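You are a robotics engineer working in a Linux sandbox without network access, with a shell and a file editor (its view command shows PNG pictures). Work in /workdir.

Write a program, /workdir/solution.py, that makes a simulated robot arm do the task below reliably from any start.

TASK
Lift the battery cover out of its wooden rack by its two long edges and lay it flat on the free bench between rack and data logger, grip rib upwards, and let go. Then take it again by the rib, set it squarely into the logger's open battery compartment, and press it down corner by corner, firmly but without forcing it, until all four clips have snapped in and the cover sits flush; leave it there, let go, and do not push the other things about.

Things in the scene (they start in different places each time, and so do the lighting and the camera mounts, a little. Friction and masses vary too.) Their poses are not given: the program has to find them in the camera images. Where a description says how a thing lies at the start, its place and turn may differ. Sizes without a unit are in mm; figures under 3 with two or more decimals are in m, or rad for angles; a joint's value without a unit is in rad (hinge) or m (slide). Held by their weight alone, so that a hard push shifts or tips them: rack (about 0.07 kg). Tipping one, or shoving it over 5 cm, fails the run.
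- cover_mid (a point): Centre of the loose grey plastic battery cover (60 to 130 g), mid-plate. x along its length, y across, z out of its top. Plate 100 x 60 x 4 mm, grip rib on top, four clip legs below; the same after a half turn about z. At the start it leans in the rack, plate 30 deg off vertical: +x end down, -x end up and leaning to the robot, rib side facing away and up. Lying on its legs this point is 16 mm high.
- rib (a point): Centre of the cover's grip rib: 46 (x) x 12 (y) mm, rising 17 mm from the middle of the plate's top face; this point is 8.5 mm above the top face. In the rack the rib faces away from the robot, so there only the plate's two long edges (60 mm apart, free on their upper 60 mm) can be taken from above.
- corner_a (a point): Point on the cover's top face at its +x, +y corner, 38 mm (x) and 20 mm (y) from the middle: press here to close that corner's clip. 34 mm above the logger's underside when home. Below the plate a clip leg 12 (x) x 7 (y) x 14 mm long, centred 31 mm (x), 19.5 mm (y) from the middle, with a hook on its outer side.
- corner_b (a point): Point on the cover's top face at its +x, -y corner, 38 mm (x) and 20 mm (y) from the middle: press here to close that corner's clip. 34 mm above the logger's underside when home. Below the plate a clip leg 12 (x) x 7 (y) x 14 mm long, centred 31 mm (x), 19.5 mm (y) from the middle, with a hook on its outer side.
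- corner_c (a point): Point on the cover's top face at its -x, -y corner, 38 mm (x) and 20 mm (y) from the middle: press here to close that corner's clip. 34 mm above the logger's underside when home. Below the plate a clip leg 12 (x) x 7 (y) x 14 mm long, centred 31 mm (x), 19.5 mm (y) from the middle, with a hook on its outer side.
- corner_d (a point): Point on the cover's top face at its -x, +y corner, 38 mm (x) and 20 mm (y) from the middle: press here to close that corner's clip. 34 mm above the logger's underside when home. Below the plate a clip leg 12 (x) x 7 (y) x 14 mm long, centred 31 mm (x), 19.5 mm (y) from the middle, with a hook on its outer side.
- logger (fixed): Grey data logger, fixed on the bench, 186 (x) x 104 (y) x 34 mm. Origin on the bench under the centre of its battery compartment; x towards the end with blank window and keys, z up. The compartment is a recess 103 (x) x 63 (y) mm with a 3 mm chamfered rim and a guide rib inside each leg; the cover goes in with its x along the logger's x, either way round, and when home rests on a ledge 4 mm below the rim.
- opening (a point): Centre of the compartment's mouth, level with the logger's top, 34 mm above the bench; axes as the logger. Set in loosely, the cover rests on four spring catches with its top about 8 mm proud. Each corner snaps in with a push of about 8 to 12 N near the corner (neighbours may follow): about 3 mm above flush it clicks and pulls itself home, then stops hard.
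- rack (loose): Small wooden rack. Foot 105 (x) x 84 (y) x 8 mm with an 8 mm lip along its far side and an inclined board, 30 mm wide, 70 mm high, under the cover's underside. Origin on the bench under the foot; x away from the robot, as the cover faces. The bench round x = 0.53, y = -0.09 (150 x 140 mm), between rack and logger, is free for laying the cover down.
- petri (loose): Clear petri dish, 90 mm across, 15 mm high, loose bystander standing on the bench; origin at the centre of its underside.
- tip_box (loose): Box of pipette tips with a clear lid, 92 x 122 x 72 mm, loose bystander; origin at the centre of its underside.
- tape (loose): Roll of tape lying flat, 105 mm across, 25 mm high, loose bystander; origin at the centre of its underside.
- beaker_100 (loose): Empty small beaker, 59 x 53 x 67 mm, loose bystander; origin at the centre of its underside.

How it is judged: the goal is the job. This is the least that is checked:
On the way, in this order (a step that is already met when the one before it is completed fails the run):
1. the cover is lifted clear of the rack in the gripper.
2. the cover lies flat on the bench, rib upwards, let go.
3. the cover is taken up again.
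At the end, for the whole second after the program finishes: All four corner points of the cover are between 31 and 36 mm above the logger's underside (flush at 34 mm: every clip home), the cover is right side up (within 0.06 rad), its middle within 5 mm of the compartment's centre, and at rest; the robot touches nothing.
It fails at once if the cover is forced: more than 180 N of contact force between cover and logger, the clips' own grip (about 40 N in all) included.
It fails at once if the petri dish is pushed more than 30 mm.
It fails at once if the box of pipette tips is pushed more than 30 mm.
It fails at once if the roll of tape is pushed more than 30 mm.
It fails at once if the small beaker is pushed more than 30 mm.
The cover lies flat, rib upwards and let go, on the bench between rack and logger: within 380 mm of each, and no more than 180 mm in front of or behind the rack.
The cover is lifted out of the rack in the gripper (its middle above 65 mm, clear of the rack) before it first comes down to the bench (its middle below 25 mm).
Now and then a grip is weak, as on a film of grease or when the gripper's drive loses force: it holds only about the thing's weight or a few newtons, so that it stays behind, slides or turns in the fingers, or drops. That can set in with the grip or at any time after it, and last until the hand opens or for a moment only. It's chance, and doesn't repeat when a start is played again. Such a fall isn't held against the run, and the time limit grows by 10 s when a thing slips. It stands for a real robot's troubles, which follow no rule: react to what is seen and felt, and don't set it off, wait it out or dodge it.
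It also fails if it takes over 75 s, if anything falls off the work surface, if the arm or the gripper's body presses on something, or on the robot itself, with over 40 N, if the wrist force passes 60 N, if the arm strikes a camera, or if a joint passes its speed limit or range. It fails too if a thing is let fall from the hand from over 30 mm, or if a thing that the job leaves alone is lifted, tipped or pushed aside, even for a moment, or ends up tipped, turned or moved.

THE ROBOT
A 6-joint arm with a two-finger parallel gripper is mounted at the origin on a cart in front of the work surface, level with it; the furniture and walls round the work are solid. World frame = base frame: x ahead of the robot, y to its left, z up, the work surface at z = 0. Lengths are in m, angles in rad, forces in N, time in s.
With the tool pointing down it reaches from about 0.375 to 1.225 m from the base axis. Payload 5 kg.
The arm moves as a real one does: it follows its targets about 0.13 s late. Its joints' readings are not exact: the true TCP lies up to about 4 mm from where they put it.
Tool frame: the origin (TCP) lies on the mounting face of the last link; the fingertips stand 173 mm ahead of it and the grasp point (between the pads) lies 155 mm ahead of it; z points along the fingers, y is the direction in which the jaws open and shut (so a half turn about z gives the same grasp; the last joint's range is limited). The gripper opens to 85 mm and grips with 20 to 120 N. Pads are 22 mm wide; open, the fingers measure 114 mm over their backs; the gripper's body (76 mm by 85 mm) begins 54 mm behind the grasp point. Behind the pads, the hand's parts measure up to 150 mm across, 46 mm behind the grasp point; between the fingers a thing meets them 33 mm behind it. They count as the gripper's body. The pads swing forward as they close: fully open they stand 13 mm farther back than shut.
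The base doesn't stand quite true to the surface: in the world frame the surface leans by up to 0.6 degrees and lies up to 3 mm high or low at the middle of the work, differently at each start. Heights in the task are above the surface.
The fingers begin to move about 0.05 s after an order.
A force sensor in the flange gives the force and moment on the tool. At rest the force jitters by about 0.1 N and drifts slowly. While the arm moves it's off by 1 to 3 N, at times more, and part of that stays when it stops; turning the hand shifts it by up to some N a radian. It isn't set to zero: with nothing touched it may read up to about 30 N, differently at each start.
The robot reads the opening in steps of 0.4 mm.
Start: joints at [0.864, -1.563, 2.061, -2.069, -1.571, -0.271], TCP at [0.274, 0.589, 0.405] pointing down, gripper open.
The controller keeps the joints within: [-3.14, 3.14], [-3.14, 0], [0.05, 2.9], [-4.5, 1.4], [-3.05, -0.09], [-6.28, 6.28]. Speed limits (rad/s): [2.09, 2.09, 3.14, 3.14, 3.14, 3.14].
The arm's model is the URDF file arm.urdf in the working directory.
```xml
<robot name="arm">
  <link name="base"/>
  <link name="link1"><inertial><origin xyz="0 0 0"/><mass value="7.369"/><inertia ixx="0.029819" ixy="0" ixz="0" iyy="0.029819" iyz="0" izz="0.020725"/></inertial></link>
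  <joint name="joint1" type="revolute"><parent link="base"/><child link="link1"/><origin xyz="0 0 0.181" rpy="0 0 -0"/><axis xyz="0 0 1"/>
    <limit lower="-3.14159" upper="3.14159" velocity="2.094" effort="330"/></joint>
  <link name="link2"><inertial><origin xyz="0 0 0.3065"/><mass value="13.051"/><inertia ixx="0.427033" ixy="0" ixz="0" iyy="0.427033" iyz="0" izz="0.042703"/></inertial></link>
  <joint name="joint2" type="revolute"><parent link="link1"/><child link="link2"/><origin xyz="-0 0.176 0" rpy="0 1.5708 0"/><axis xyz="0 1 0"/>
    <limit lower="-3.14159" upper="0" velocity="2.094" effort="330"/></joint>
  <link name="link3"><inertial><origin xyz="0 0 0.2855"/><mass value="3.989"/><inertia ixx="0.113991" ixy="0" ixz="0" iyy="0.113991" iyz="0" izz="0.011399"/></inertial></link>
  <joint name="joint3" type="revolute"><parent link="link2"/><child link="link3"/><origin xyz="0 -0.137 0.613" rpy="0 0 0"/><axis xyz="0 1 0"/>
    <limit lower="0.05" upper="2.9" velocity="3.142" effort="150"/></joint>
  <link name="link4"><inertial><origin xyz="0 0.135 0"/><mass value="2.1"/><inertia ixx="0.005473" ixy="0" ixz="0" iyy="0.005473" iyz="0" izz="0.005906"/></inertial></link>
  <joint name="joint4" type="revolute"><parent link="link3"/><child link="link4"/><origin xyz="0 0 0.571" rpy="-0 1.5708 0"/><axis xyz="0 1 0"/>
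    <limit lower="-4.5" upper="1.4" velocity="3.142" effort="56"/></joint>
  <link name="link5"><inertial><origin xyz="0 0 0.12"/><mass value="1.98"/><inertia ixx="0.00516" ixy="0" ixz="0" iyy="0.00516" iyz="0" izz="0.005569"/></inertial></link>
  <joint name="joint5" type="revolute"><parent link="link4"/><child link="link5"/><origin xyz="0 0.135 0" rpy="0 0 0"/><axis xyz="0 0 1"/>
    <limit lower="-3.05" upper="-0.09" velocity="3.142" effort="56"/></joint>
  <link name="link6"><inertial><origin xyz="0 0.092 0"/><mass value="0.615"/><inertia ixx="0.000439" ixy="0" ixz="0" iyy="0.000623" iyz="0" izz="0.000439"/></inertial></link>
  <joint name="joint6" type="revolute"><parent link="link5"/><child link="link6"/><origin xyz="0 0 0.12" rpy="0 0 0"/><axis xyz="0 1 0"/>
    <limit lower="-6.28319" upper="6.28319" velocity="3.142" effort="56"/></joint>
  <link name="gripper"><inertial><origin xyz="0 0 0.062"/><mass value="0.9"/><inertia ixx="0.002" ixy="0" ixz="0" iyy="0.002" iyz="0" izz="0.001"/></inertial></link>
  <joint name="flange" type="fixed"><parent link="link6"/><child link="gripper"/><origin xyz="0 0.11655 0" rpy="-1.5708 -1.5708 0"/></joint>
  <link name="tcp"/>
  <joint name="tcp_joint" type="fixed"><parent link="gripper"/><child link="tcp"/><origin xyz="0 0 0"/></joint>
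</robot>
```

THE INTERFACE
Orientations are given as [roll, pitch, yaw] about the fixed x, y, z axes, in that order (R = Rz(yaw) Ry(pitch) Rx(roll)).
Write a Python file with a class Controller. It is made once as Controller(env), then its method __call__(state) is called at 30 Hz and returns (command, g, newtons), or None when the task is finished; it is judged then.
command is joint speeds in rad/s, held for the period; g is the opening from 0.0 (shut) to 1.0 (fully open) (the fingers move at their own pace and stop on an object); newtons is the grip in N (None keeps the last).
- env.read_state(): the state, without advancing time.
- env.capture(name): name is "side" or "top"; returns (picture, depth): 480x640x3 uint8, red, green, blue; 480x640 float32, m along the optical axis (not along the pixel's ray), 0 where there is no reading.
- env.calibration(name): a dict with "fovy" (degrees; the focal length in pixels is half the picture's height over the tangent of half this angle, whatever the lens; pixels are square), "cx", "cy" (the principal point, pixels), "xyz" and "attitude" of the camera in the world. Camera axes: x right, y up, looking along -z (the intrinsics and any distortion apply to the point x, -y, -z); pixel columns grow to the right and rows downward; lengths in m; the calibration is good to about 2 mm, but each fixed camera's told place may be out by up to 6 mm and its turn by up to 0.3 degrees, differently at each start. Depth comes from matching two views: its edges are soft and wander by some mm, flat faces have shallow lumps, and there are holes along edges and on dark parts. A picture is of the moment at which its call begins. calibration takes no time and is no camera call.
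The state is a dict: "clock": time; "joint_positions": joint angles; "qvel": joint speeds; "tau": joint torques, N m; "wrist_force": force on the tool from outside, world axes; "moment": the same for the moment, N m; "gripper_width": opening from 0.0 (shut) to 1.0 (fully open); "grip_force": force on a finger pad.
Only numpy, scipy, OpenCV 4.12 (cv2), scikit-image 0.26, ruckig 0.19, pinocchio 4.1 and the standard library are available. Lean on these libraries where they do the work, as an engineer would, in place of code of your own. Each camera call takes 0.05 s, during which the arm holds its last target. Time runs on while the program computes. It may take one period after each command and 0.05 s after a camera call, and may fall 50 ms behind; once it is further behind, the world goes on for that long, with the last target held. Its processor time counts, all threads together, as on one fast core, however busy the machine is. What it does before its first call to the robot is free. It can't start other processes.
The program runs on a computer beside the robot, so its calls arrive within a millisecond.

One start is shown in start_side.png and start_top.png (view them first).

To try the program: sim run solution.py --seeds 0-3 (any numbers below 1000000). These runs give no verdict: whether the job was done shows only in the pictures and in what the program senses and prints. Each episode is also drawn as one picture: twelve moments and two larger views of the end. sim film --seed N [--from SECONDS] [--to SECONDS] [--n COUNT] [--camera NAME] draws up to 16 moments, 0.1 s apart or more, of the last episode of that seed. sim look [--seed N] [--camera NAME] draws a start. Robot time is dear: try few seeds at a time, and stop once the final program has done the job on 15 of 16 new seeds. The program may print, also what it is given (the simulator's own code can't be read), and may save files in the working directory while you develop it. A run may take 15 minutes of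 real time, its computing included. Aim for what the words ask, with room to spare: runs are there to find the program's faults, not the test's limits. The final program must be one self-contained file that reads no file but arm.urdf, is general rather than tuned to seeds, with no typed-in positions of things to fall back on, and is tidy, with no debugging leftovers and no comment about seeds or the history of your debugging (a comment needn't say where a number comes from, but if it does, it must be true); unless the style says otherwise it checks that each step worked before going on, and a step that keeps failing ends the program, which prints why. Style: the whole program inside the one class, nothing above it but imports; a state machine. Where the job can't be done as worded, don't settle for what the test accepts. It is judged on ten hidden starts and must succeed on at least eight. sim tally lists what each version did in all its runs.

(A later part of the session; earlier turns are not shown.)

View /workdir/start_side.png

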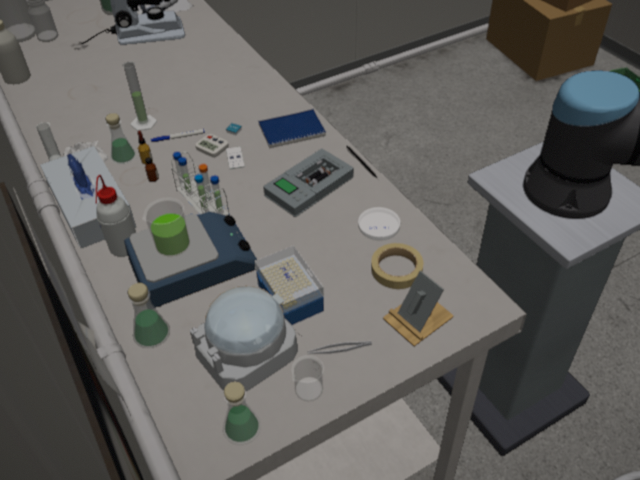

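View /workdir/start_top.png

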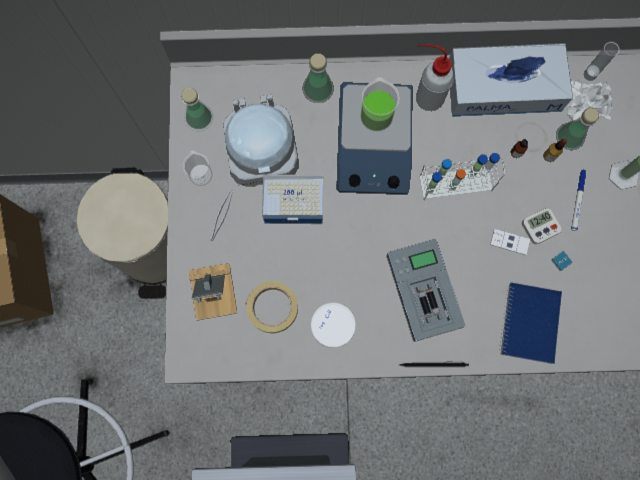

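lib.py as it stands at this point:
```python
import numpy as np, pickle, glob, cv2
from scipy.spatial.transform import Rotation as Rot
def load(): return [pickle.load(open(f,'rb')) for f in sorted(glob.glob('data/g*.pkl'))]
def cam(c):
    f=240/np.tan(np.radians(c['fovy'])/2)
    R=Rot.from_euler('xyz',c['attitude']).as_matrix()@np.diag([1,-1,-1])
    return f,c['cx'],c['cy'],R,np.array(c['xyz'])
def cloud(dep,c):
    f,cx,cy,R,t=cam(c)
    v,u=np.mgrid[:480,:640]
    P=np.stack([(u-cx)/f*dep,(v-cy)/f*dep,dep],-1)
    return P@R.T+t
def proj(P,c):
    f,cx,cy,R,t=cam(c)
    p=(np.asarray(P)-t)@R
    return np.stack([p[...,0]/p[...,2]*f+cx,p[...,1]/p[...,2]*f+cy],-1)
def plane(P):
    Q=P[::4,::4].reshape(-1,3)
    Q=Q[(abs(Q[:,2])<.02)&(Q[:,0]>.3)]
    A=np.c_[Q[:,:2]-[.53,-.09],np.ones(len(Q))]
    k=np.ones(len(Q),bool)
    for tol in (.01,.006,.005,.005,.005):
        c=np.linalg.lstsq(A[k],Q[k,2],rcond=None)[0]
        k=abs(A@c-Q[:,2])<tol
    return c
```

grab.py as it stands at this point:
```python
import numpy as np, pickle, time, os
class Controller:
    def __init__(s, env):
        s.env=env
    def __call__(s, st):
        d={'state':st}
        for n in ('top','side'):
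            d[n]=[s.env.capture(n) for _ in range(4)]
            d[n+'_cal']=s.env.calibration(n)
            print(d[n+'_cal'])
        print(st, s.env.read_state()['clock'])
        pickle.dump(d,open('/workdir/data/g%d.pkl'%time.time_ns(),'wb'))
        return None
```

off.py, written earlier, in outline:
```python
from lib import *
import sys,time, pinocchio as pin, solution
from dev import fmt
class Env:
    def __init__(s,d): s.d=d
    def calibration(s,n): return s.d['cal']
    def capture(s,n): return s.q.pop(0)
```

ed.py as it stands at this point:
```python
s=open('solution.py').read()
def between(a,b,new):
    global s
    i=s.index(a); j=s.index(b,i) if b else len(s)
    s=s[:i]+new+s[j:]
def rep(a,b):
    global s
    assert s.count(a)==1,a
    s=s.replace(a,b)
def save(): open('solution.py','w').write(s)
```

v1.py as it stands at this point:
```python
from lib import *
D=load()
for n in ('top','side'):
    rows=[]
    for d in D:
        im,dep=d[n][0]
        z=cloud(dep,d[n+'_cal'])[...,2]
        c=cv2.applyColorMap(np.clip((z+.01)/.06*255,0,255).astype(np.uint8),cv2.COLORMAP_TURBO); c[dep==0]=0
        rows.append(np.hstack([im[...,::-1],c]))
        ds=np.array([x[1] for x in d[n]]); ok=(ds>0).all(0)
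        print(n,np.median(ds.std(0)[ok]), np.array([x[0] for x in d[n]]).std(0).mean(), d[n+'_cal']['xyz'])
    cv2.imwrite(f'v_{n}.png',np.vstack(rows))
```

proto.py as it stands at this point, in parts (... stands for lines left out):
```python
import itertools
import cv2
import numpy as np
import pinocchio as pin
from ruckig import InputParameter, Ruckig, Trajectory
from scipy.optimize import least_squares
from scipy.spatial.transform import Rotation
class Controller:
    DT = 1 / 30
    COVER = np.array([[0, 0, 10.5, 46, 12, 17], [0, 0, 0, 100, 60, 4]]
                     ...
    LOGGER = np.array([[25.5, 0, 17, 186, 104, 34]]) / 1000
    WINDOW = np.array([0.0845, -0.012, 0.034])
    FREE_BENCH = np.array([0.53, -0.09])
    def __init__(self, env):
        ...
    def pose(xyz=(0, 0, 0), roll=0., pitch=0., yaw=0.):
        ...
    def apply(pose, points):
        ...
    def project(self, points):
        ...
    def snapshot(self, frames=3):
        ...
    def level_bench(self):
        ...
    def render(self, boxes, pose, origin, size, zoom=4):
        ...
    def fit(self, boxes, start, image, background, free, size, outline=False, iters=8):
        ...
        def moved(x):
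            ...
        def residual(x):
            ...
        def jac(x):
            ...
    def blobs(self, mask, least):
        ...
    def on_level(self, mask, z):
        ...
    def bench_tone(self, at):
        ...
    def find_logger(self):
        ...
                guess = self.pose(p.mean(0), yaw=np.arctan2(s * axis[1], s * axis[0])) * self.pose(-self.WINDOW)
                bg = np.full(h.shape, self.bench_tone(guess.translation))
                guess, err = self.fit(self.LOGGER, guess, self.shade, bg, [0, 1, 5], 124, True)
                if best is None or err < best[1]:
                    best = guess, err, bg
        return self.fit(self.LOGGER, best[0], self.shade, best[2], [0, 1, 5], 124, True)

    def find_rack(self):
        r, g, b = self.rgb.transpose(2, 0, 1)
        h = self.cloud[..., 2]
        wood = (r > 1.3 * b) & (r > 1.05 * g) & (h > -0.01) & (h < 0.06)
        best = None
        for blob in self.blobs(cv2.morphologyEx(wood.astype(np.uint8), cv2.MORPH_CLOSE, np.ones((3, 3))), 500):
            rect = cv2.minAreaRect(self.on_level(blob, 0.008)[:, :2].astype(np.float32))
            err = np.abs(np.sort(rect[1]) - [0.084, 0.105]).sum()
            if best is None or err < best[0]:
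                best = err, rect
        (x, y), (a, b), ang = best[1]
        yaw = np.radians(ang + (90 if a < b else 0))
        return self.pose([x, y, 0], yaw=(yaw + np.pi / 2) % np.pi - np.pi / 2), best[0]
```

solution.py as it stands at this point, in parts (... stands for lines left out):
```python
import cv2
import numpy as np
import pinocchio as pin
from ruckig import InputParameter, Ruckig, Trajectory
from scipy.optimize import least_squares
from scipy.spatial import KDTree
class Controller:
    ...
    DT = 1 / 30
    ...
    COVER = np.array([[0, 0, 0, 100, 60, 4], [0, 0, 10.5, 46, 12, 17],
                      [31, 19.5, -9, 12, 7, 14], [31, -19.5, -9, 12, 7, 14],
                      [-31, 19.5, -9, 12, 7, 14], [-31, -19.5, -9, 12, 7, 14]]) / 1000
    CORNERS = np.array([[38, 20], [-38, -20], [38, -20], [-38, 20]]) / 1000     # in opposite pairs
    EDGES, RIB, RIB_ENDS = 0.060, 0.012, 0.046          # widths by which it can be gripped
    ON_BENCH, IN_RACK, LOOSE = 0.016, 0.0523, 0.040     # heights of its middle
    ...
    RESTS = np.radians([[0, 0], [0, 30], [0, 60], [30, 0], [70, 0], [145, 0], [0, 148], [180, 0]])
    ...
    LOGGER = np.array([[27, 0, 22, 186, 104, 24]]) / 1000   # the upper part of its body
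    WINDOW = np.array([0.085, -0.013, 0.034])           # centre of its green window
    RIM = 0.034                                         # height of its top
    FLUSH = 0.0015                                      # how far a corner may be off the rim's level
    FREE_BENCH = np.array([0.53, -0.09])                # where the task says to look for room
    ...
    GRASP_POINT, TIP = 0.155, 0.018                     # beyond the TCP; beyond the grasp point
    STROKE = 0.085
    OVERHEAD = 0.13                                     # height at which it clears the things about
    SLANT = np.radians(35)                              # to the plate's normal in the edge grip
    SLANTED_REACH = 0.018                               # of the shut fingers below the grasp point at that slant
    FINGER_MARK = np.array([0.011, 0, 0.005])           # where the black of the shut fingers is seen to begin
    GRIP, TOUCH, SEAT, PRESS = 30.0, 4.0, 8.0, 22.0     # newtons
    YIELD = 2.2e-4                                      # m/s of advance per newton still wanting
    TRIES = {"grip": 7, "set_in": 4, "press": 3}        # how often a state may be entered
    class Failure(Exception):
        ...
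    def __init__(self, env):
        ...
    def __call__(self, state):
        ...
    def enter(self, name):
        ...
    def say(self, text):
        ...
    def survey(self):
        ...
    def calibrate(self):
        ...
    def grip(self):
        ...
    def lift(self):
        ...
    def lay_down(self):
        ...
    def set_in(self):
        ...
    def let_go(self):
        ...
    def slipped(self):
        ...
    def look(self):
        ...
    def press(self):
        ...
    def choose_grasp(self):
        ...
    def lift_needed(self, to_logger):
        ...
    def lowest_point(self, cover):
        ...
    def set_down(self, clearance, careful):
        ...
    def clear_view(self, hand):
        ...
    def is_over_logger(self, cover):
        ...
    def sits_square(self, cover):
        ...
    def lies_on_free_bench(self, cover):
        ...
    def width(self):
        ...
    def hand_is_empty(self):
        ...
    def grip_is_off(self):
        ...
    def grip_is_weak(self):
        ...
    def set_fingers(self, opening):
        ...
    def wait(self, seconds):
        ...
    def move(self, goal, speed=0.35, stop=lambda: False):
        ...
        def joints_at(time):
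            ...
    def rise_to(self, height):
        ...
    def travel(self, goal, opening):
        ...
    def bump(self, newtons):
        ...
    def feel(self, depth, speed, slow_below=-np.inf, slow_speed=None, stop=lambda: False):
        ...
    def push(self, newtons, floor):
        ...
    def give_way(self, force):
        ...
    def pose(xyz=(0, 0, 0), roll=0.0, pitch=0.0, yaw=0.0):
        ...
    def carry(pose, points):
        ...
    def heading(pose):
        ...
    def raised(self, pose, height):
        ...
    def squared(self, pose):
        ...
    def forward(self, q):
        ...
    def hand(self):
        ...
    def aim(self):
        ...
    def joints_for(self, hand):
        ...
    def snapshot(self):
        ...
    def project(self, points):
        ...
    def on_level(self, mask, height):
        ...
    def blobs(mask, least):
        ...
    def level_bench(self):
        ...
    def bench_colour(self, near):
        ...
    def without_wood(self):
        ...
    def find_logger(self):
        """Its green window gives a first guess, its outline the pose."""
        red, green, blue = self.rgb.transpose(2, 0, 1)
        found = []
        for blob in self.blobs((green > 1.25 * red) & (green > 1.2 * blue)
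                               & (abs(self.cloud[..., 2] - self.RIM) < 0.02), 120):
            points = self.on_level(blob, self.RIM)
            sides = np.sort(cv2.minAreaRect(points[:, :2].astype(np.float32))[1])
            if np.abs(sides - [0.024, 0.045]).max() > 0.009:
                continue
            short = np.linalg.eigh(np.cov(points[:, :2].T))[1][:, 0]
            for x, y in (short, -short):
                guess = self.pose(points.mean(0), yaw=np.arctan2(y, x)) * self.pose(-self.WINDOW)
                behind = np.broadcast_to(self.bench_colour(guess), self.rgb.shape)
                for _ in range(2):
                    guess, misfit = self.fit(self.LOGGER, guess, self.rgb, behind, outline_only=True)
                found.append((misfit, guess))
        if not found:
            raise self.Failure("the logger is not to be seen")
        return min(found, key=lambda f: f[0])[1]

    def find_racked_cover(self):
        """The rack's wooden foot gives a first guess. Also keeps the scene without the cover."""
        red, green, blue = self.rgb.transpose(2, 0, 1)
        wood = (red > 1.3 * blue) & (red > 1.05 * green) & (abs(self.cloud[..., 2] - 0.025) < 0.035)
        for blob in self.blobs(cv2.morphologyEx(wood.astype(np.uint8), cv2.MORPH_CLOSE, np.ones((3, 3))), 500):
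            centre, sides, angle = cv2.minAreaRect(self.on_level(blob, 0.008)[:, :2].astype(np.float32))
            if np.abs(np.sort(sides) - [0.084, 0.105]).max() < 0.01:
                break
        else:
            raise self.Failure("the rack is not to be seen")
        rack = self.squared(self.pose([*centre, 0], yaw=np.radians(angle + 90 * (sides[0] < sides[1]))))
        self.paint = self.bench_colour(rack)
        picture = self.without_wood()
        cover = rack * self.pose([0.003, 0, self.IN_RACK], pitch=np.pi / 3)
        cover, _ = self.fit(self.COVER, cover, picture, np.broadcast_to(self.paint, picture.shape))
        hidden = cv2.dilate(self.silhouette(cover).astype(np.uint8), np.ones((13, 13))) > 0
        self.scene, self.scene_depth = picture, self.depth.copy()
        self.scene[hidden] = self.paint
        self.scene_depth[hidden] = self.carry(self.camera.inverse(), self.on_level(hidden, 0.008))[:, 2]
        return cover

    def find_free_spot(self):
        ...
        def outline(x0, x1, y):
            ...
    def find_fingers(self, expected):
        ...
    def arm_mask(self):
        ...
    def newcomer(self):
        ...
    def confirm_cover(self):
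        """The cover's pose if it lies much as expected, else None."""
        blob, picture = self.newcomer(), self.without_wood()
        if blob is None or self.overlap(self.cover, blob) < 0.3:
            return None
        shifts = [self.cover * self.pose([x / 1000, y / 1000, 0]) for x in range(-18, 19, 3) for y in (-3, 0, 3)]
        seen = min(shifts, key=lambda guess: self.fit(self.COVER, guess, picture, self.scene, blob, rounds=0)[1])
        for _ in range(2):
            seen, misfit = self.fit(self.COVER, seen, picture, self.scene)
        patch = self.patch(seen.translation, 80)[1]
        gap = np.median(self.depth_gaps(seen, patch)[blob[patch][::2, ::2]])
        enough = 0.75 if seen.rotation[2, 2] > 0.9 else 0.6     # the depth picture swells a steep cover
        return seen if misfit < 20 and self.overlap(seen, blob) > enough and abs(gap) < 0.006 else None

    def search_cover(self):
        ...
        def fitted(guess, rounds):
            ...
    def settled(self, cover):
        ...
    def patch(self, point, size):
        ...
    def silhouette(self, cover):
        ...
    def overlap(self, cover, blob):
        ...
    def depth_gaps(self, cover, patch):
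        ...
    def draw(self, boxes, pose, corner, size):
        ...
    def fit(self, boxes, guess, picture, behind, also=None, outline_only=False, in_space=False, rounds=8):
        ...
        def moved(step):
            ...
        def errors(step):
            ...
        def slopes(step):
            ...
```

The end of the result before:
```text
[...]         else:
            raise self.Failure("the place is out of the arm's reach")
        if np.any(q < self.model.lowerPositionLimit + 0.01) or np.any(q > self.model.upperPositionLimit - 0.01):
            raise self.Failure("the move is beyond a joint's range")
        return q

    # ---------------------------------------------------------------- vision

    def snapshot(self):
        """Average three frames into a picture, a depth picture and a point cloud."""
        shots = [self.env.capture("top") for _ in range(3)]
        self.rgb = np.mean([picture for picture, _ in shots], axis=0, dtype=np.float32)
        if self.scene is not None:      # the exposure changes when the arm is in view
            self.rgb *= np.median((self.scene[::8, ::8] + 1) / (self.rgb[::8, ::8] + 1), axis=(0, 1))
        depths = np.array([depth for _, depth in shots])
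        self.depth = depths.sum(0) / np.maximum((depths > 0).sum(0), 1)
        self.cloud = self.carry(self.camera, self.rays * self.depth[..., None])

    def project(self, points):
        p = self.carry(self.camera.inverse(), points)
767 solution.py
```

```bash
cd /workdir; python3 - <<'E'
from lib import *
r=[]
for f in sorted(glob.glob('data/r*.pkl'))[5:]:
    d=pickle.load(open(f,'rb')); L=[l for l in d['log'] if l[0]=='press']
    if L: r.append(min(l[3][2,3] for l in L[:150])*1e3-52)
print(np.round(r,1),np.mean(r),np.std(r))
E
```

```text
[-0.7 -0.2  0.7 -0.1 -0.2 -0.1  0.1  0.8  0.6 -0.2  0.5 -0.6  0.8 -0.6
  0.5  0.5  0.8  0.2  0.8  0.2  1.5  0.4] 0.24334318736538793 0.5451573667949846
```

```bash
cd /workdir; sim run solution.py --seeds 200-203; sim run solution.py --seeds 204-207
```

```text
seed 200: ran (52.03 s, 0.42 s of it while the program computed)
  peaks (forces smoothed over 0.04 s; joint_speed as a share of its limit): {'wrist_N': 23.86, 'joint_speed': 0.7}
  printed:
      4.8 s  arm against camera: [3.  5.7 3.4] mm
     17.6 s  the cover lies flat on the bench
     28.9 s  the cover sits square in the compartment
     49.9 s  corners as found, above the rim: [ 4.9  9.  -0.  -0.1] mm
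     50.7 s  the cover sits flush
seed 201: ran (52.92 s, 0.55 s of it while the program computed)
  peaks (forces smoothed over 0.04 s; joint_speed as a share of its limit): {'wrist_N': 22.7, 'joint_speed': 0.7}
  printed:
      5.3 s  arm against camera: [ 3.5 -3.6 -0.3] mm
     18.1 s  the cover lies flat on the bench
     29.5 s  the cover sits square in the compartment
     50.8 s  corners as found, above the rim: [5.2 9.1 0.2 0. ] mm
     51.6 s  the cover sits flush
seed 202: ran (52.93 s, 0.67 s of it while the program computed)
  peaks (forces smoothed over 0.04 s; joint_speed as a share of its limit): {'wrist_N': 23.48, 'joint_speed': 0.7}
  printed:
      5.3 s  arm against camera: [-2.   2.5  0.4] mm
     18.5 s  the cover lies flat on the bench
     29.6 s  the cover sits square in the compartment
     50.8 s  corners as found, above the rim: [ 4.9  9.4 -0.1  0.1] mm
     51.6 s  the cover sits flush
seed 203: ran (52.52 s, 0.52 s of it while the program computed)
  peaks (forces smoothed over 0.04 s; joint_speed as a share of its limit): {'wrist_N': 23.69, 'joint_speed': 0.7}
  printed:
      4.8 s  arm against camera: [ 5.5 -8.7  4.1] mm
     17.5 s  the cover lies flat on the bench
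     28.8 s  the cover sits square in the compartment
     50.4 s  corners as found, above the rim: [ 5.2  9.3  0.5 -0.1] mm
     51.2 s  the cover sits flush
seed 200 drawn, picture: /workdir/pics/film_60_200.png
seed 201 drawn, picture: /workdir/pics/film_60_201.png
seed 202 drawn, picture: /workdir/pics/film_60_202.png
seed 203 drawn, picture: /workdir/pics/film_60_203.png
4 run
seed 204: ran (53.25 s, 0.55 s of it while the program computed)
  peaks (forces smoothed over 0.04 s; joint_speed as a share of its limit): {'wrist_N': 20.24, 'joint_speed': 0.7}
  printed:
      4.9 s  arm against camera: [-3.   7.5  4.2] mm
     17.8 s  the cover lies flat on the bench
     29.1 s  the cover sits square in the compartment
     51.1 s  corners as found, above the rim: [ 4.9  9.1 -0.1 -0.1] mm
     52.0 s  the cover sits flush
seed 205: ran (53.0 s, 0.63 s of it while the program computed)
  peaks (forces smoothed over 0.04 s; joint_speed as a share of its limit): {'wrist_N': 21.79, 'joint_speed': 0.7}
  printed:
      5.2 s  arm against camera: [2.5 0.5 2.3] mm
     17.8 s  the cover lies flat on the bench
     29.4 s  the cover sits square in the compartment
     50.9 s  corners as found, above the rim: [4.8 9.1 0.  0. ] mm
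     51.7 s  the cover sits flush
seed 206: ran (1.58 s, 0.13 s of it while the program computed)
  peaks (forces smoothed over 0.04 s; joint_speed as a share of its limit): {'wrist_N': 0.02, 'joint_speed': 0.0}
  printed:
      0.0 s  giving up in 'survey': the rack is not to be seen
seed 207: ran (52.75 s, 0.35 s of it while the program computed)
  peaks (forces smoothed over 0.04 s; joint_speed as a share of its limit): {'wrist_N': 20.98, 'joint_speed': 0.7}
  printed:
      4.6 s  arm against camera: [11.5  3.3  5.1] mm
     17.3 s  the cover lies flat on the bench
     28.9 s  the cover sits square in the compartment
     50.6 s  corners as found, above the rim: [ 4.6  8.8  0.  -0.1] mm
     51.5 s  the cover sits flush
seed 204 drawn, picture: /workdir/pics/film_64_204.png
seed 205 drawn, picture: /workdir/pics/film_64_205.png
seed 207 drawn, picture: /workdir/pics/film_64_207.png
4 run
```

```bash
cd /workdir; mkdir -p old; mv data/g*.pkl old/; sim run grab.py --seeds 206 >/dev/null; cat > v14.py <<'E'
from off import *
d=load()[-1]
class E:
    i=0
    def calibration(s,n): return d['top_cal']
    def capture(s,n): s.i+=1; return d['top'][s.i%4]
c=solution.Controller(E()); c.snapshot(); c.level_bench()
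red, green, blue = c.rgb.transpose(2, 0, 1)
wood = (red > 1.3 * blue) & (red > 1.05 * green) & (abs(c.cloud[..., 2] - 0.025) < 0.035)
for blob in c.blobs(cv2.morphologyEx(wood.astype(np.uint8), cv2.MORPH_CLOSE, np.ones((3, 3))), 100):
    print(blob.sum(),cv2.minAreaRect(c.on_level(blob, 0.008)[:, :2].astype(np.float32)),np.median(c.rgb[blob],0))
im=c.rgb[...,::-1].astype(np.uint8); m=im.copy(); m[wood]=(0,0,255)
cv2.imwrite('v.png',cv2.resize(np.hstack([im[170:400,130:360],m[170:400,130:360]]),None,fx=3.5,fy=3.5,interpolation=cv2.INTER_NEAREST))
E
python3 v14.py
```

View /workdir/v.png

```text
193 ((0.7822704911231995, -0.6109172105789185), (0.026216179132461548, 0.06343382596969604), 38.804813385009766) [77.67 64.   42.  ]
2276 ((0.4535164535045624, 0.074298195540905), (0.10372511297464371, 0.21352115273475647), 80.5035400390625) [152.33 132.   101.  ]
```

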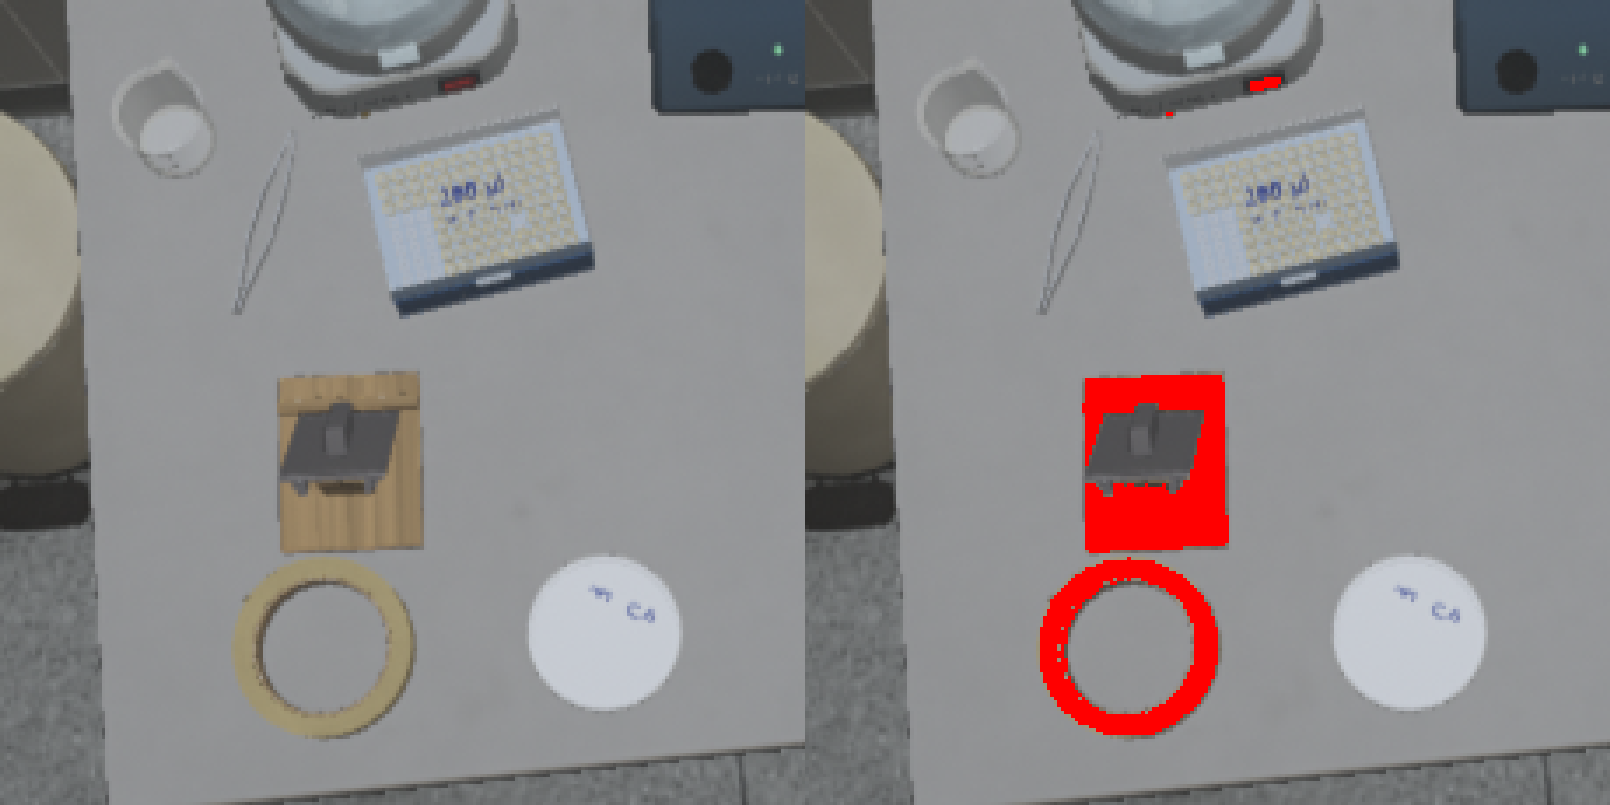

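```bash
cd /workdir; cp solution.py old/v1.py; cat > edit11.py <<'E'
from ed import *
between('    def find_racked_cover','        self.paint = self.bench_colour(rack)','''    def find_rack(self):
        """The pose at which a rectangle the size of its foot has most wood inside and least around."""
        red, green, blue = self.rgb.transpose(2, 0, 1)
        wood = (red > 1.3 * blue) & (red > 1.05 * green) & (abs(self.cloud[..., 2] - 0.025) < 0.035)
        step = 0.002
        x, y = np.mgrid[0.3:0.9:step, -0.5:0.5:step]
        pixels = self.project(np.dstack([x, y, np.full(x.shape, 0.008)])).astype(np.float32)
        plan = cv2.remap(wood.astype(np.float32), pixels, None, cv2.INTER_LINEAR)
        u, v = np.mgrid[-40:41, -40:41] * step
        found = []
        for yaw in np.radians(np.arange(-60, 61, 3)):
            along, across = u * np.cos(yaw) + v * np.sin(yaw), v * np.cos(yaw) - u * np.sin(yaw)
            beyond = np.maximum(abs(along) - 0.0525, abs(across) - 0.042)
            inside, around = beyond < 0, (beyond > 0) & (beyond < 0.006)
            match = cv2.filter2D(plan, -1, inside / inside.sum() - around / around.sum())
            found.append((match.max(), self.pose([x.flat[match.argmax()], y.flat[match.argmax()], 0], yaw=yaw)))
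        match, rack = max(found, key=lambda f: f[0])
        self.match = match
        if match < 0.4:
            raise self.Failure("the rack is not to be seen")
        return rack

    def find_racked_cover(self):
        """The rack gives a first guess. Also keeps the scene without the cover."""
        rack = self.find_rack()
''')
rep('''        cover, _ = self.fit(self.COVER, cover, picture, np.broadcast_to(self.paint, picture.shape))
''','''        for _ in range(2):
            cover, _ = self.fit(self.COVER, cover, picture, np.broadcast_to(self.paint, picture.shape))
''')
save()
E
python3 edit11.py; cat > off4.py <<'E'
from off import *
sys.path.insert(0,'old'); import v1
S=[(d['top_cal'],d['top'][:3]) for d in load()]
for f in sorted(glob.glob('data/r*.pkl')):
    d=pickle.load(open(f,'rb')); S.append((d['cal'],d['snaps'][0]['shots']))
M=[];D=[]
for cal,shots in S:
    r=[]
    for mod in (solution,v1):
        e=Env({'cal':cal}); e.q=list(shots); c=mod.Controller(e); c.snapshot(); c.level_bench(); t=time.process_time()
        try: r.append(c.find_racked_cover())
        except c.Failure: print('old fails; new:',fmt(r[0]),M[-1])
        if mod is solution: M.append(c.match); T=time.process_time()-t
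    if len(r)==2: D.append(fmt(r[1]*c.pose(pitch=-np.pi/3)).__sub__(fmt(r[0]*c.pose(pitch=-np.pi/3)))[[0,1,5]])
print(len(S),'match',min(M),max(M),'max diff',np.abs(D).max(0),T)
E
OMP_NUM_THREADS=1 python3 off4.py
```

```text
old fails; new: [508.3  60.2  52.3   0.   60.   -3.4] 0.60273397
52 match 0.57403916 0.6666885 max diff [0.3 0.3 0.9] 0.27657268599999796
```

```bash
cd /workdir; sed -i '/self.match = match/d' solution.py; awk 'length>120' solution.py; sim run solution.py --seeds 206; for s in 300-303 304-307; do sim run solution.py --seeds $s | grep -v "drawn\|printed"; done
```

```text
seed 206: ran (53.21 s, 0.68 s of it while the program computed)
  peaks (forces smoothed over 0.04 s; joint_speed as a share of its limit): {'wrist_N': 21.87, 'joint_speed': 0.7}
  printed:
      5.5 s  arm against camera: [ 4.5 -0.4 -0.4] mm
     18.2 s  the cover lies flat on the bench
     29.6 s  the cover sits square in the compartment
     51.1 s  corners as found, above the rim: [ 4.6  8.7  0.2 -0.2] mm
     51.9 s  the cover sits flush
seed 206 drawn, picture: /workdir/pics/film_66_206.png
1 run
seed 300: ran (53.93 s, 0.77 s of it while the program computed)
  peaks (forces smoothed over 0.04 s; joint_speed as a share of its limit): {'wrist_N': 20.46, 'joint_speed': 0.7}
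      5.4 s  arm against camera: [5.5 1.4 1.8] mm
     18.0 s  the cover lies flat on the bench
     29.9 s  the cover sits square in the compartment
     51.8 s  corners as found, above the rim: [ 4.   8.9 -0.1 -0.1] mm
     52.6 s  the cover sits flush
seed 301: ran (53.85 s, 0.82 s of it while the program computed)
  peaks (forces smoothed over 0.04 s; joint_speed as a share of its limit): {'wrist_N': 23.33, 'joint_speed': 0.7}
      5.6 s  arm against camera: [ 5.5  7.1 -0.1] mm
     18.2 s  the cover lies flat on the bench
     29.9 s  the cover sits square in the compartment
     51.7 s  corners as found, above the rim: [ 4.9  8.8  0.  -0.2] mm
     52.5 s  the cover sits flush
seed 302: ran (53.38 s, 0.82 s of it while the program computed)
  peaks (forces smoothed over 0.04 s; joint_speed as a share of its limit): {'wrist_N': 21.39, 'joint_speed': 0.7}
      5.5 s  arm against camera: [-3.5  2.4  1.7] mm
     18.2 s  the cover lies flat on the bench
     29.8 s  the cover sits square in the compartment
     51.2 s  corners as found, above the rim: [ 4.9  8.5 -0.1  0.1] mm
     52.1 s  the cover sits flush
seed 303: ran (52.71 s, 0.74 s of it while the program computed)
  peaks (forces smoothed over 0.04 s; joint_speed as a share of its limit): {'wrist_N': 22.75, 'joint_speed': 0.7}
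      5.4 s  arm against camera: [-3.   2.4  0.7] mm
     17.9 s  the cover lies flat on the bench
     29.2 s  the cover sits square in the compartment
     50.6 s  corners as found, above the rim: [ 4.9  9.1 -0.   0. ] mm
     51.4 s  the cover sits flush
4 run
seed 304: ran (60.48 s, 0.86 s of it while the program computed)
  peaks (forces smoothed over 0.04 s; joint_speed as a share of its limit): {'wrist_N': 23.63, 'joint_speed': 0.7}
      5.4 s  arm against camera: [ 5.  -6.2  3. ] mm
     18.3 s  the cover lies flat on the bench
     22.3 s  putting the cover back: the grip is giving
     37.1 s  the cover sits square in the compartment
     58.3 s  corners as found, above the rim: [ 4.7  9.3  0.2 -0.1] mm
     59.2 s  the cover sits flush
seed 305: ran (53.11 s, 0.94 s of it while the program computed)
  peaks (forces smoothed over 0.04 s; joint_speed as a share of its limit): {'wrist_N': 23.46, 'joint_speed': 0.7}
      5.6 s  arm against camera: [-0.5 -7.7  0.5] mm
     18.4 s  the cover lies flat on the bench
     30.0 s  the cover sits square in the compartment
     51.0 s  corners as found, above the rim: [4.9 9.4 0.2 0.1] mm
     51.8 s  the cover sits flush
seed 306: ran (60.36 s, 0.97 s of it while the program computed)
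  peaks (forces smoothed over 0.04 s; joint_speed as a share of its limit): {'wrist_N': 21.84, 'joint_speed': 0.7}
      5.2 s  arm against camera: [ 2.  -0.6  5. ] mm
     18.0 s  the cover lies flat on the bench
     22.1 s  putting the cover back: the grip is giving
     37.0 s  the cover sits square in the compartment
     58.2 s  corners as found, above the rim: [4.3 8.5 0.1 0. ] mm
     59.1 s  the cover sits flush
seed 307: ran (53.09 s, 0.86 s of it while the program computed)
  peaks (forces smoothed over 0.04 s; joint_speed as a share of its limit): {'wrist_N': 20.39, 'joint_speed': 0.7}
      5.4 s  arm against camera: [-0.5 -7.   2.4] mm
     18.2 s  the cover lies flat on the bench
     29.6 s  the cover sits square in the compartment
     51.0 s  corners as found, above the rim: [4.9 9.1 0.2 0.2] mm
     51.8 s  the cover sits flush
4 run
```

```bash
cd /workdir; for s in 308-311 312-315; do sim run solution.py --seeds $s | grep -v "drawn\|printed"; done; python3 - <<'E'
import cv2,glob,numpy as np
T=[]
for s in range(300,316):
    im=cv2.imread(glob.glob('pics/film_*_%d.png'%s)[-1])
    a=im[675+70:675+430,600+130:600+580].copy(); cv2.putText(a,str(s),(5,25),0,.8,(0,0,255),2); T.append(a)
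cv2.imwrite('v.png',np.vstack([np.hstack(T[i:i+4]) for i in range(0,16,4)]))
E
```

View /workdir/v.png

```text
seed 308: ran (53.8 s, 0.97 s of it while the program computed)
  peaks (forces smoothed over 0.04 s; joint_speed as a share of its limit): {'wrist_N': 21.02, 'joint_speed': 0.7}
      5.7 s  arm against camera: [6.  1.6 0.5] mm
     18.5 s  the cover lies flat on the bench
     30.3 s  the cover sits square in the compartment
     51.7 s  corners as found, above the rim: [4.6 9.1 0.2 0.1] mm
     52.5 s  the cover sits flush
seed 309: ran (54.53 s, 0.76 s of it while the program computed)
  peaks (forces smoothed over 0.04 s; joint_speed as a share of its limit): {'wrist_N': 20.96, 'joint_speed': 0.7}
      5.5 s  arm against camera: [-10.5   5.1   0.8] mm
     18.5 s  the cover lies flat on the bench
     30.5 s  the cover sits square in the compartment
     52.4 s  corners as found, above the rim: [ 4.9  9.4 -0.2  0.1] mm
     53.2 s  the cover sits flush
seed 310: ran (53.25 s, 0.78 s of it while the program computed)
  peaks (forces smoothed over 0.04 s; joint_speed as a share of its limit): {'wrist_N': 22.08, 'joint_speed': 0.7}
      5.4 s  arm against camera: [ 3.  -0.   0.5] mm
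     18.2 s  the cover lies flat on the bench
     29.9 s  the cover sits square in the compartment
     51.1 s  corners as found, above the rim: [4.6 9.1 0.1 0. ] mm
     52.0 s  the cover sits flush
seed 311: ran (52.62 s, 0.88 s of it while the program computed)
  peaks (forces smoothed over 0.04 s; joint_speed as a share of its limit): {'wrist_N': 22.64, 'joint_speed': 0.7}
      5.4 s  arm against camera: [-2.5 -6.   3.4] mm
     18.1 s  the cover lies flat on the bench
     29.2 s  the cover sits square in the compartment
     50.5 s  corners as found, above the rim: [5.2 9.1 0.2 0.1] mm
     51.3 s  the cover sits flush
4 run
seed 312: ran (52.88 s, 0.68 s of it while the program computed)
  peaks (forces smoothed over 0.04 s; joint_speed as a share of its limit): {'wrist_N': 21.99, 'joint_speed': 0.7}
      5.3 s  arm against camera: [9.  2.6 1.4] mm
     17.7 s  the cover lies flat on the bench
     29.3 s  the cover sits square in the compartment
     50.7 s  corners as found, above the rim: [ 4.9  9.   0.2 -0.1] mm
     51.6 s  the cover sits flush
seed 313: ran (52.6 s, 0.67 s of it while the program computed)
  peaks (forces smoothed over 0.04 s; joint_speed as a share of its limit): {'wrist_N': 24.96, 'joint_speed': 0.7}
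      5.5 s  arm against camera: [ 0.  -6.9 -0.8] mm
     18.2 s  the cover lies flat on the bench
     29.4 s  the cover sits square in the compartment
     50.5 s  corners as found, above the rim: [5.2 9.6 0.3 0.1] mm
     51.3 s  the cover sits flush
seed 314: ran (54.2 s, 0.8 s of it while the program computed)
  peaks (forces smoothed over 0.04 s; joint_speed as a share of its limit): {'wrist_N': 20.55, 'joint_speed': 0.7}
      5.5 s  arm against camera: [1.5 1.5 0.5] mm
     18.1 s  the cover lies flat on the bench
     30.4 s  the cover sits square in the compartment
     52.1 s  corners as found, above the rim: [ 5.2  9.4  0.2 -0.1] mm
     52.9 s  the cover sits flush
seed 315: ran (52.58 s, 0.75 s of it while the program computed)
  peaks (forces smoothed over 0.04 s; joint_speed as a share of its limit): {'wrist_N': 23.17, 'joint_speed': 0.7}
      5.1 s  arm against camera: [7.  4.6 3.1] mm
     17.8 s  the cover lies flat on the bench
     29.5 s  the cover sits square in the compartment
     50.5 s  corners as found, above the rim: [ 5.2  9.1  0.2 -0.1] mm
     51.3 s  the cover sits flush
4 run
```

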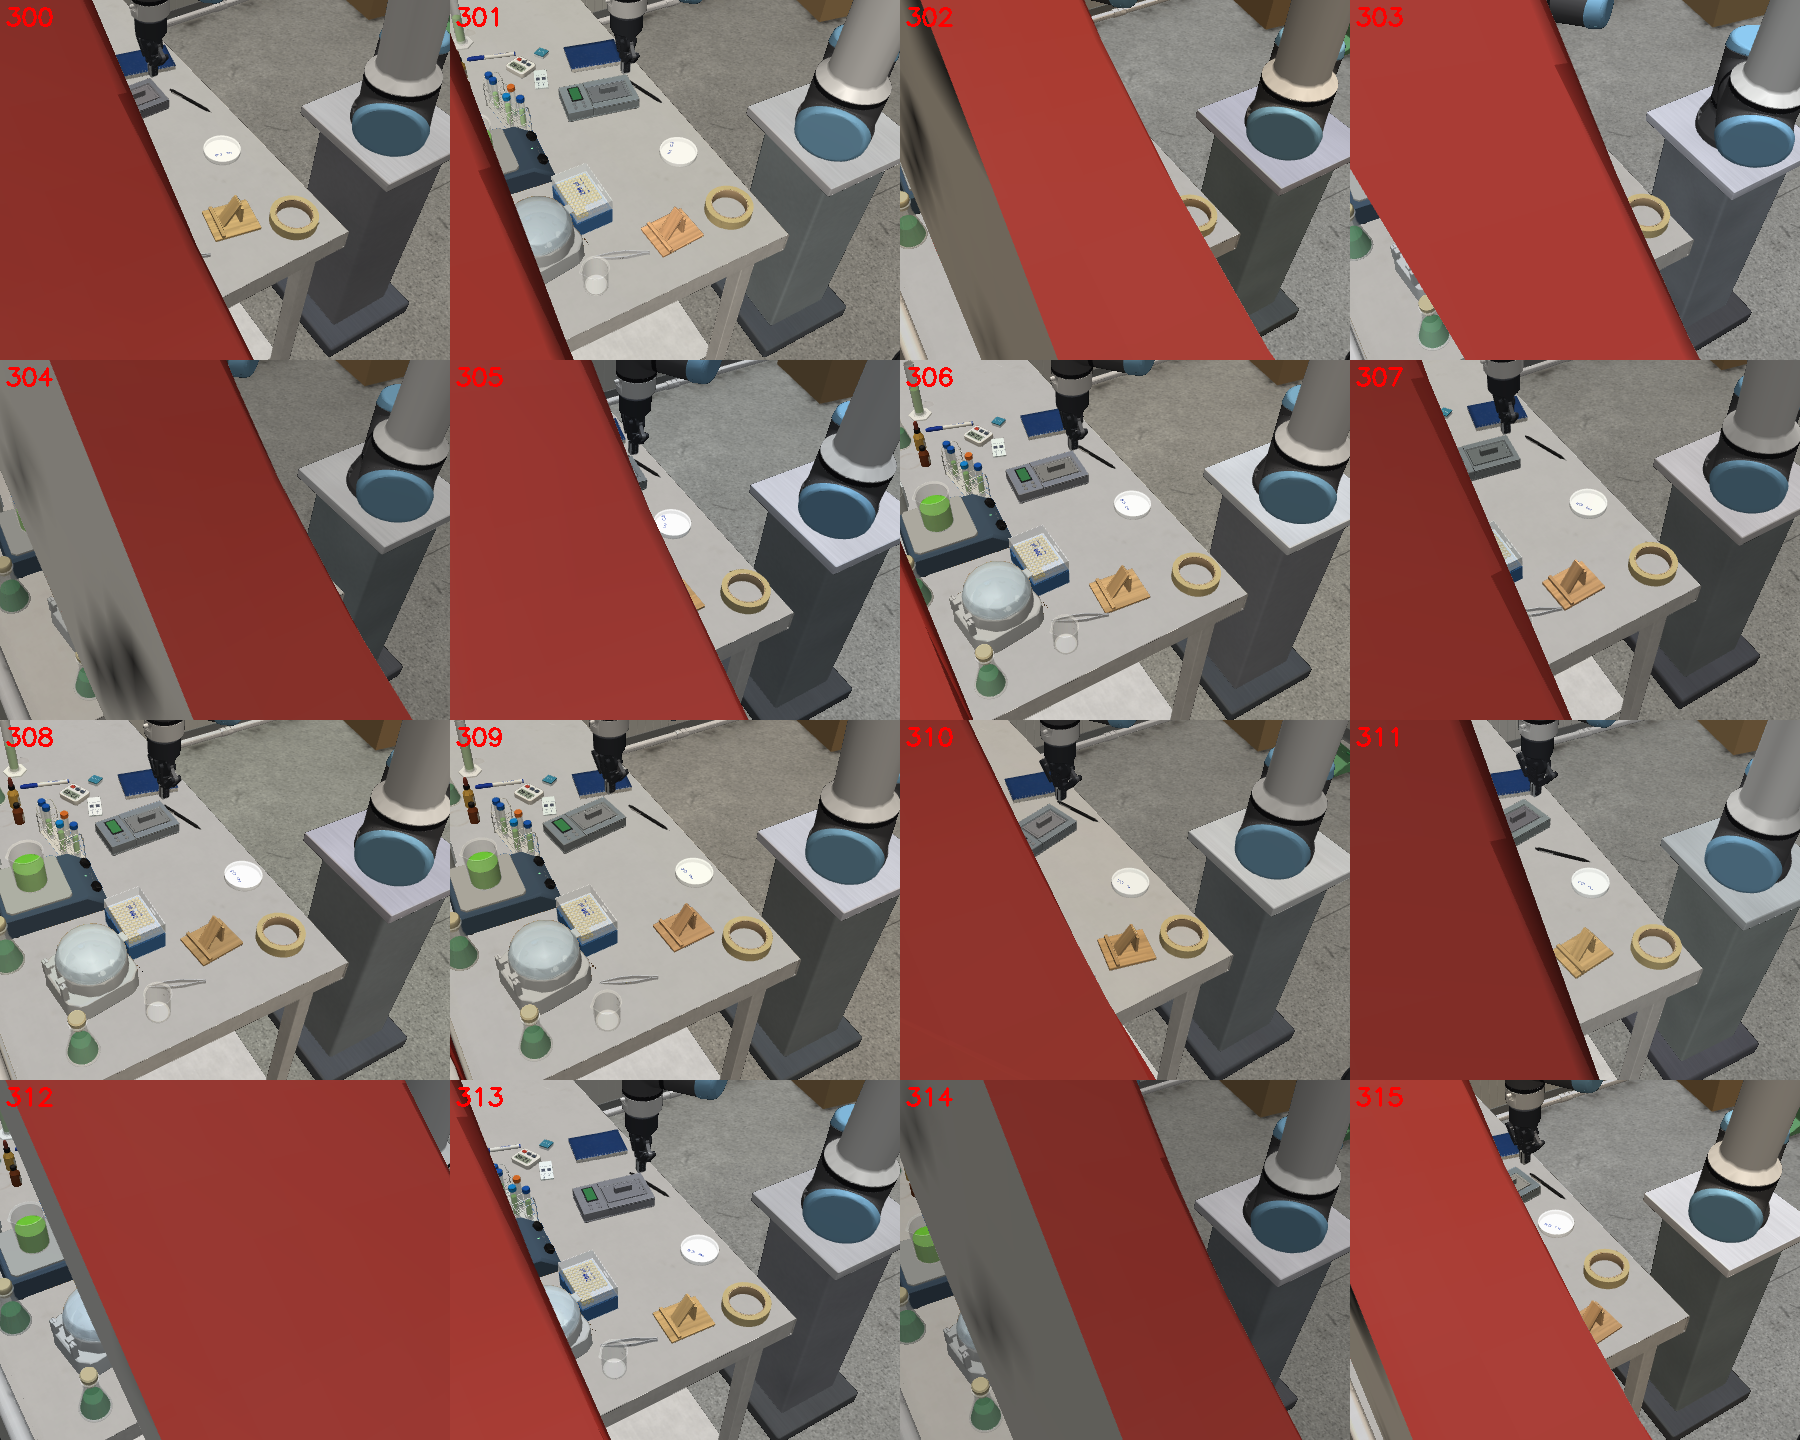

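```bash
cd /workdir; sim tally solution.py; sim film --seed 304 --camera top --n 12 | tail -1; grep -n "open(\|seed\|debug\|self.misfit\|self.room\|self.match" solution.py; head -8 solution.py
```

```text
version 1, grab.py: 5 runs, on seeds 0-3,206; peak wrist force 0 N, highest fall 0 mm, largest shift of a thing to be left alone 0 mm
version 2, exp1.py: 1 runs, on seeds 0; peak wrist force 57 N, highest fall 0 mm, largest shift of a thing to be left alone 0 mm
version 3, dev.py: 1 runs, on seeds 1; peak wrist force 33 N, highest fall 0 mm, largest shift of a thing to be left alone 0 mm
version 4, exp2.py: 1 runs, on seeds 2; peak wrist force 30 N, highest fall 0 mm, largest shift of a thing to be left alone 0 mm
version 5, dev.py: 4 runs, on seeds 3-6; peak wrist force 61 N, highest fall 0 mm, largest shift of a thing to be left alone 0 mm
version 6, dev.py: 2 runs, on seeds 3,7; peak wrist force 21 N, highest fall 0 mm, largest shift of a thing to be left alone 0 mm
version 7, drop.py: 13 runs, on seeds 8-10,15-24; peak wrist force 24 N, highest fall 56 mm, largest shift of a thing to be left alone 22 mm
version 8, dev.py: 6 runs, on seeds 10-14,119; peak wrist force 26 N, highest fall 0 mm, largest shift of a thing to be left alone 0 mm
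version 9, surv.py: 24 runs, on seeds 100-123; peak wrist force 0 N, highest fall 0 mm, largest shift of a thing to be left alone 0 mm
version 10, solution.py: 8 runs, on seeds 200-207; peak wrist force 24 N, highest fall 0 mm, largest shift of a thing to be left alone 0 mm
version 11, solution.py as it stands: 17 runs, on seeds 206,300-315; peak wrist force 25 N, highest fall 0 mm, largest shift of a thing to be left alone 0 mm
picture: /workdir/pics/part_0_304.png
import cv2
import numpy as np
import pinocchio as pin
from ruckig import InputParameter, Ruckig, Trajectory
from scipy.optimize import least_squares
from scipy.spatial import KDTree
```

View /workdir/pics/part_0_304.png

```bash
cd /workdir; mkdir -p dev_tools; mv edit*.py ed.py v[0-9]*.py off*.py exp*.py lib.py lim.py plot.py peaks.py snaps.py moved.py fallen.py grab.py surv.py drop.py dev.py proto.py t1.py which.txt v*.png old dev_tools/ 2>/dev/null; rm -rf data __pycache__; ls
```

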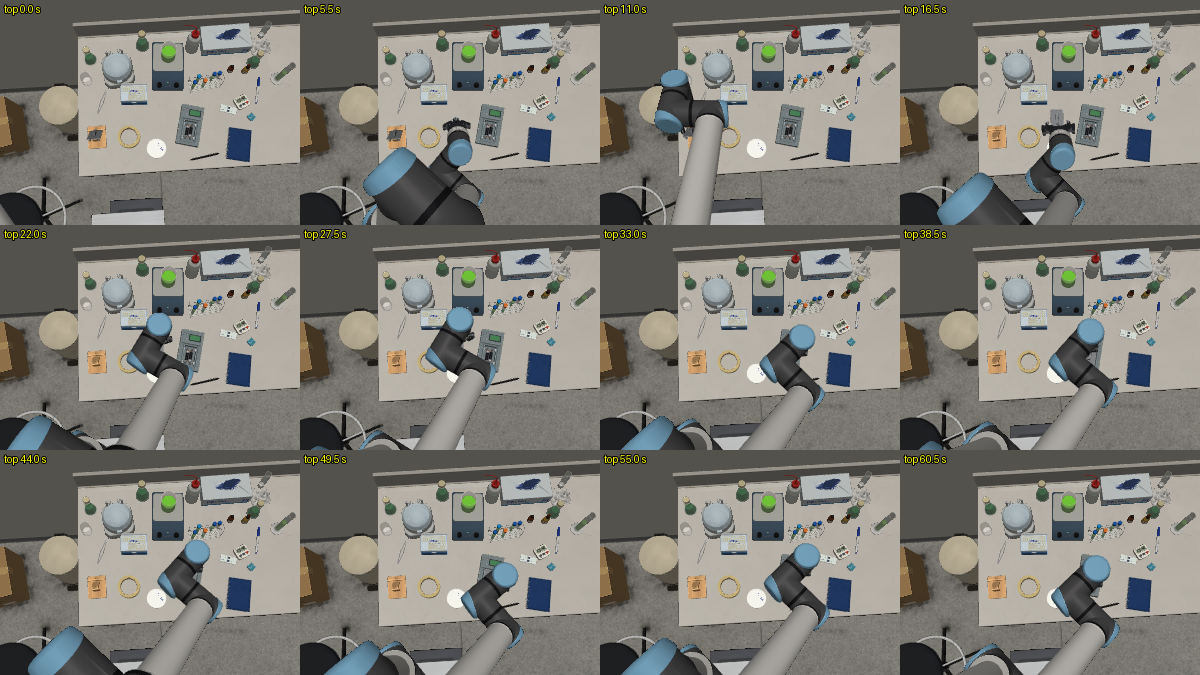

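```text
arm.urdf
dev_tools
pics
solution.py
start_side.png
start_top.png
```

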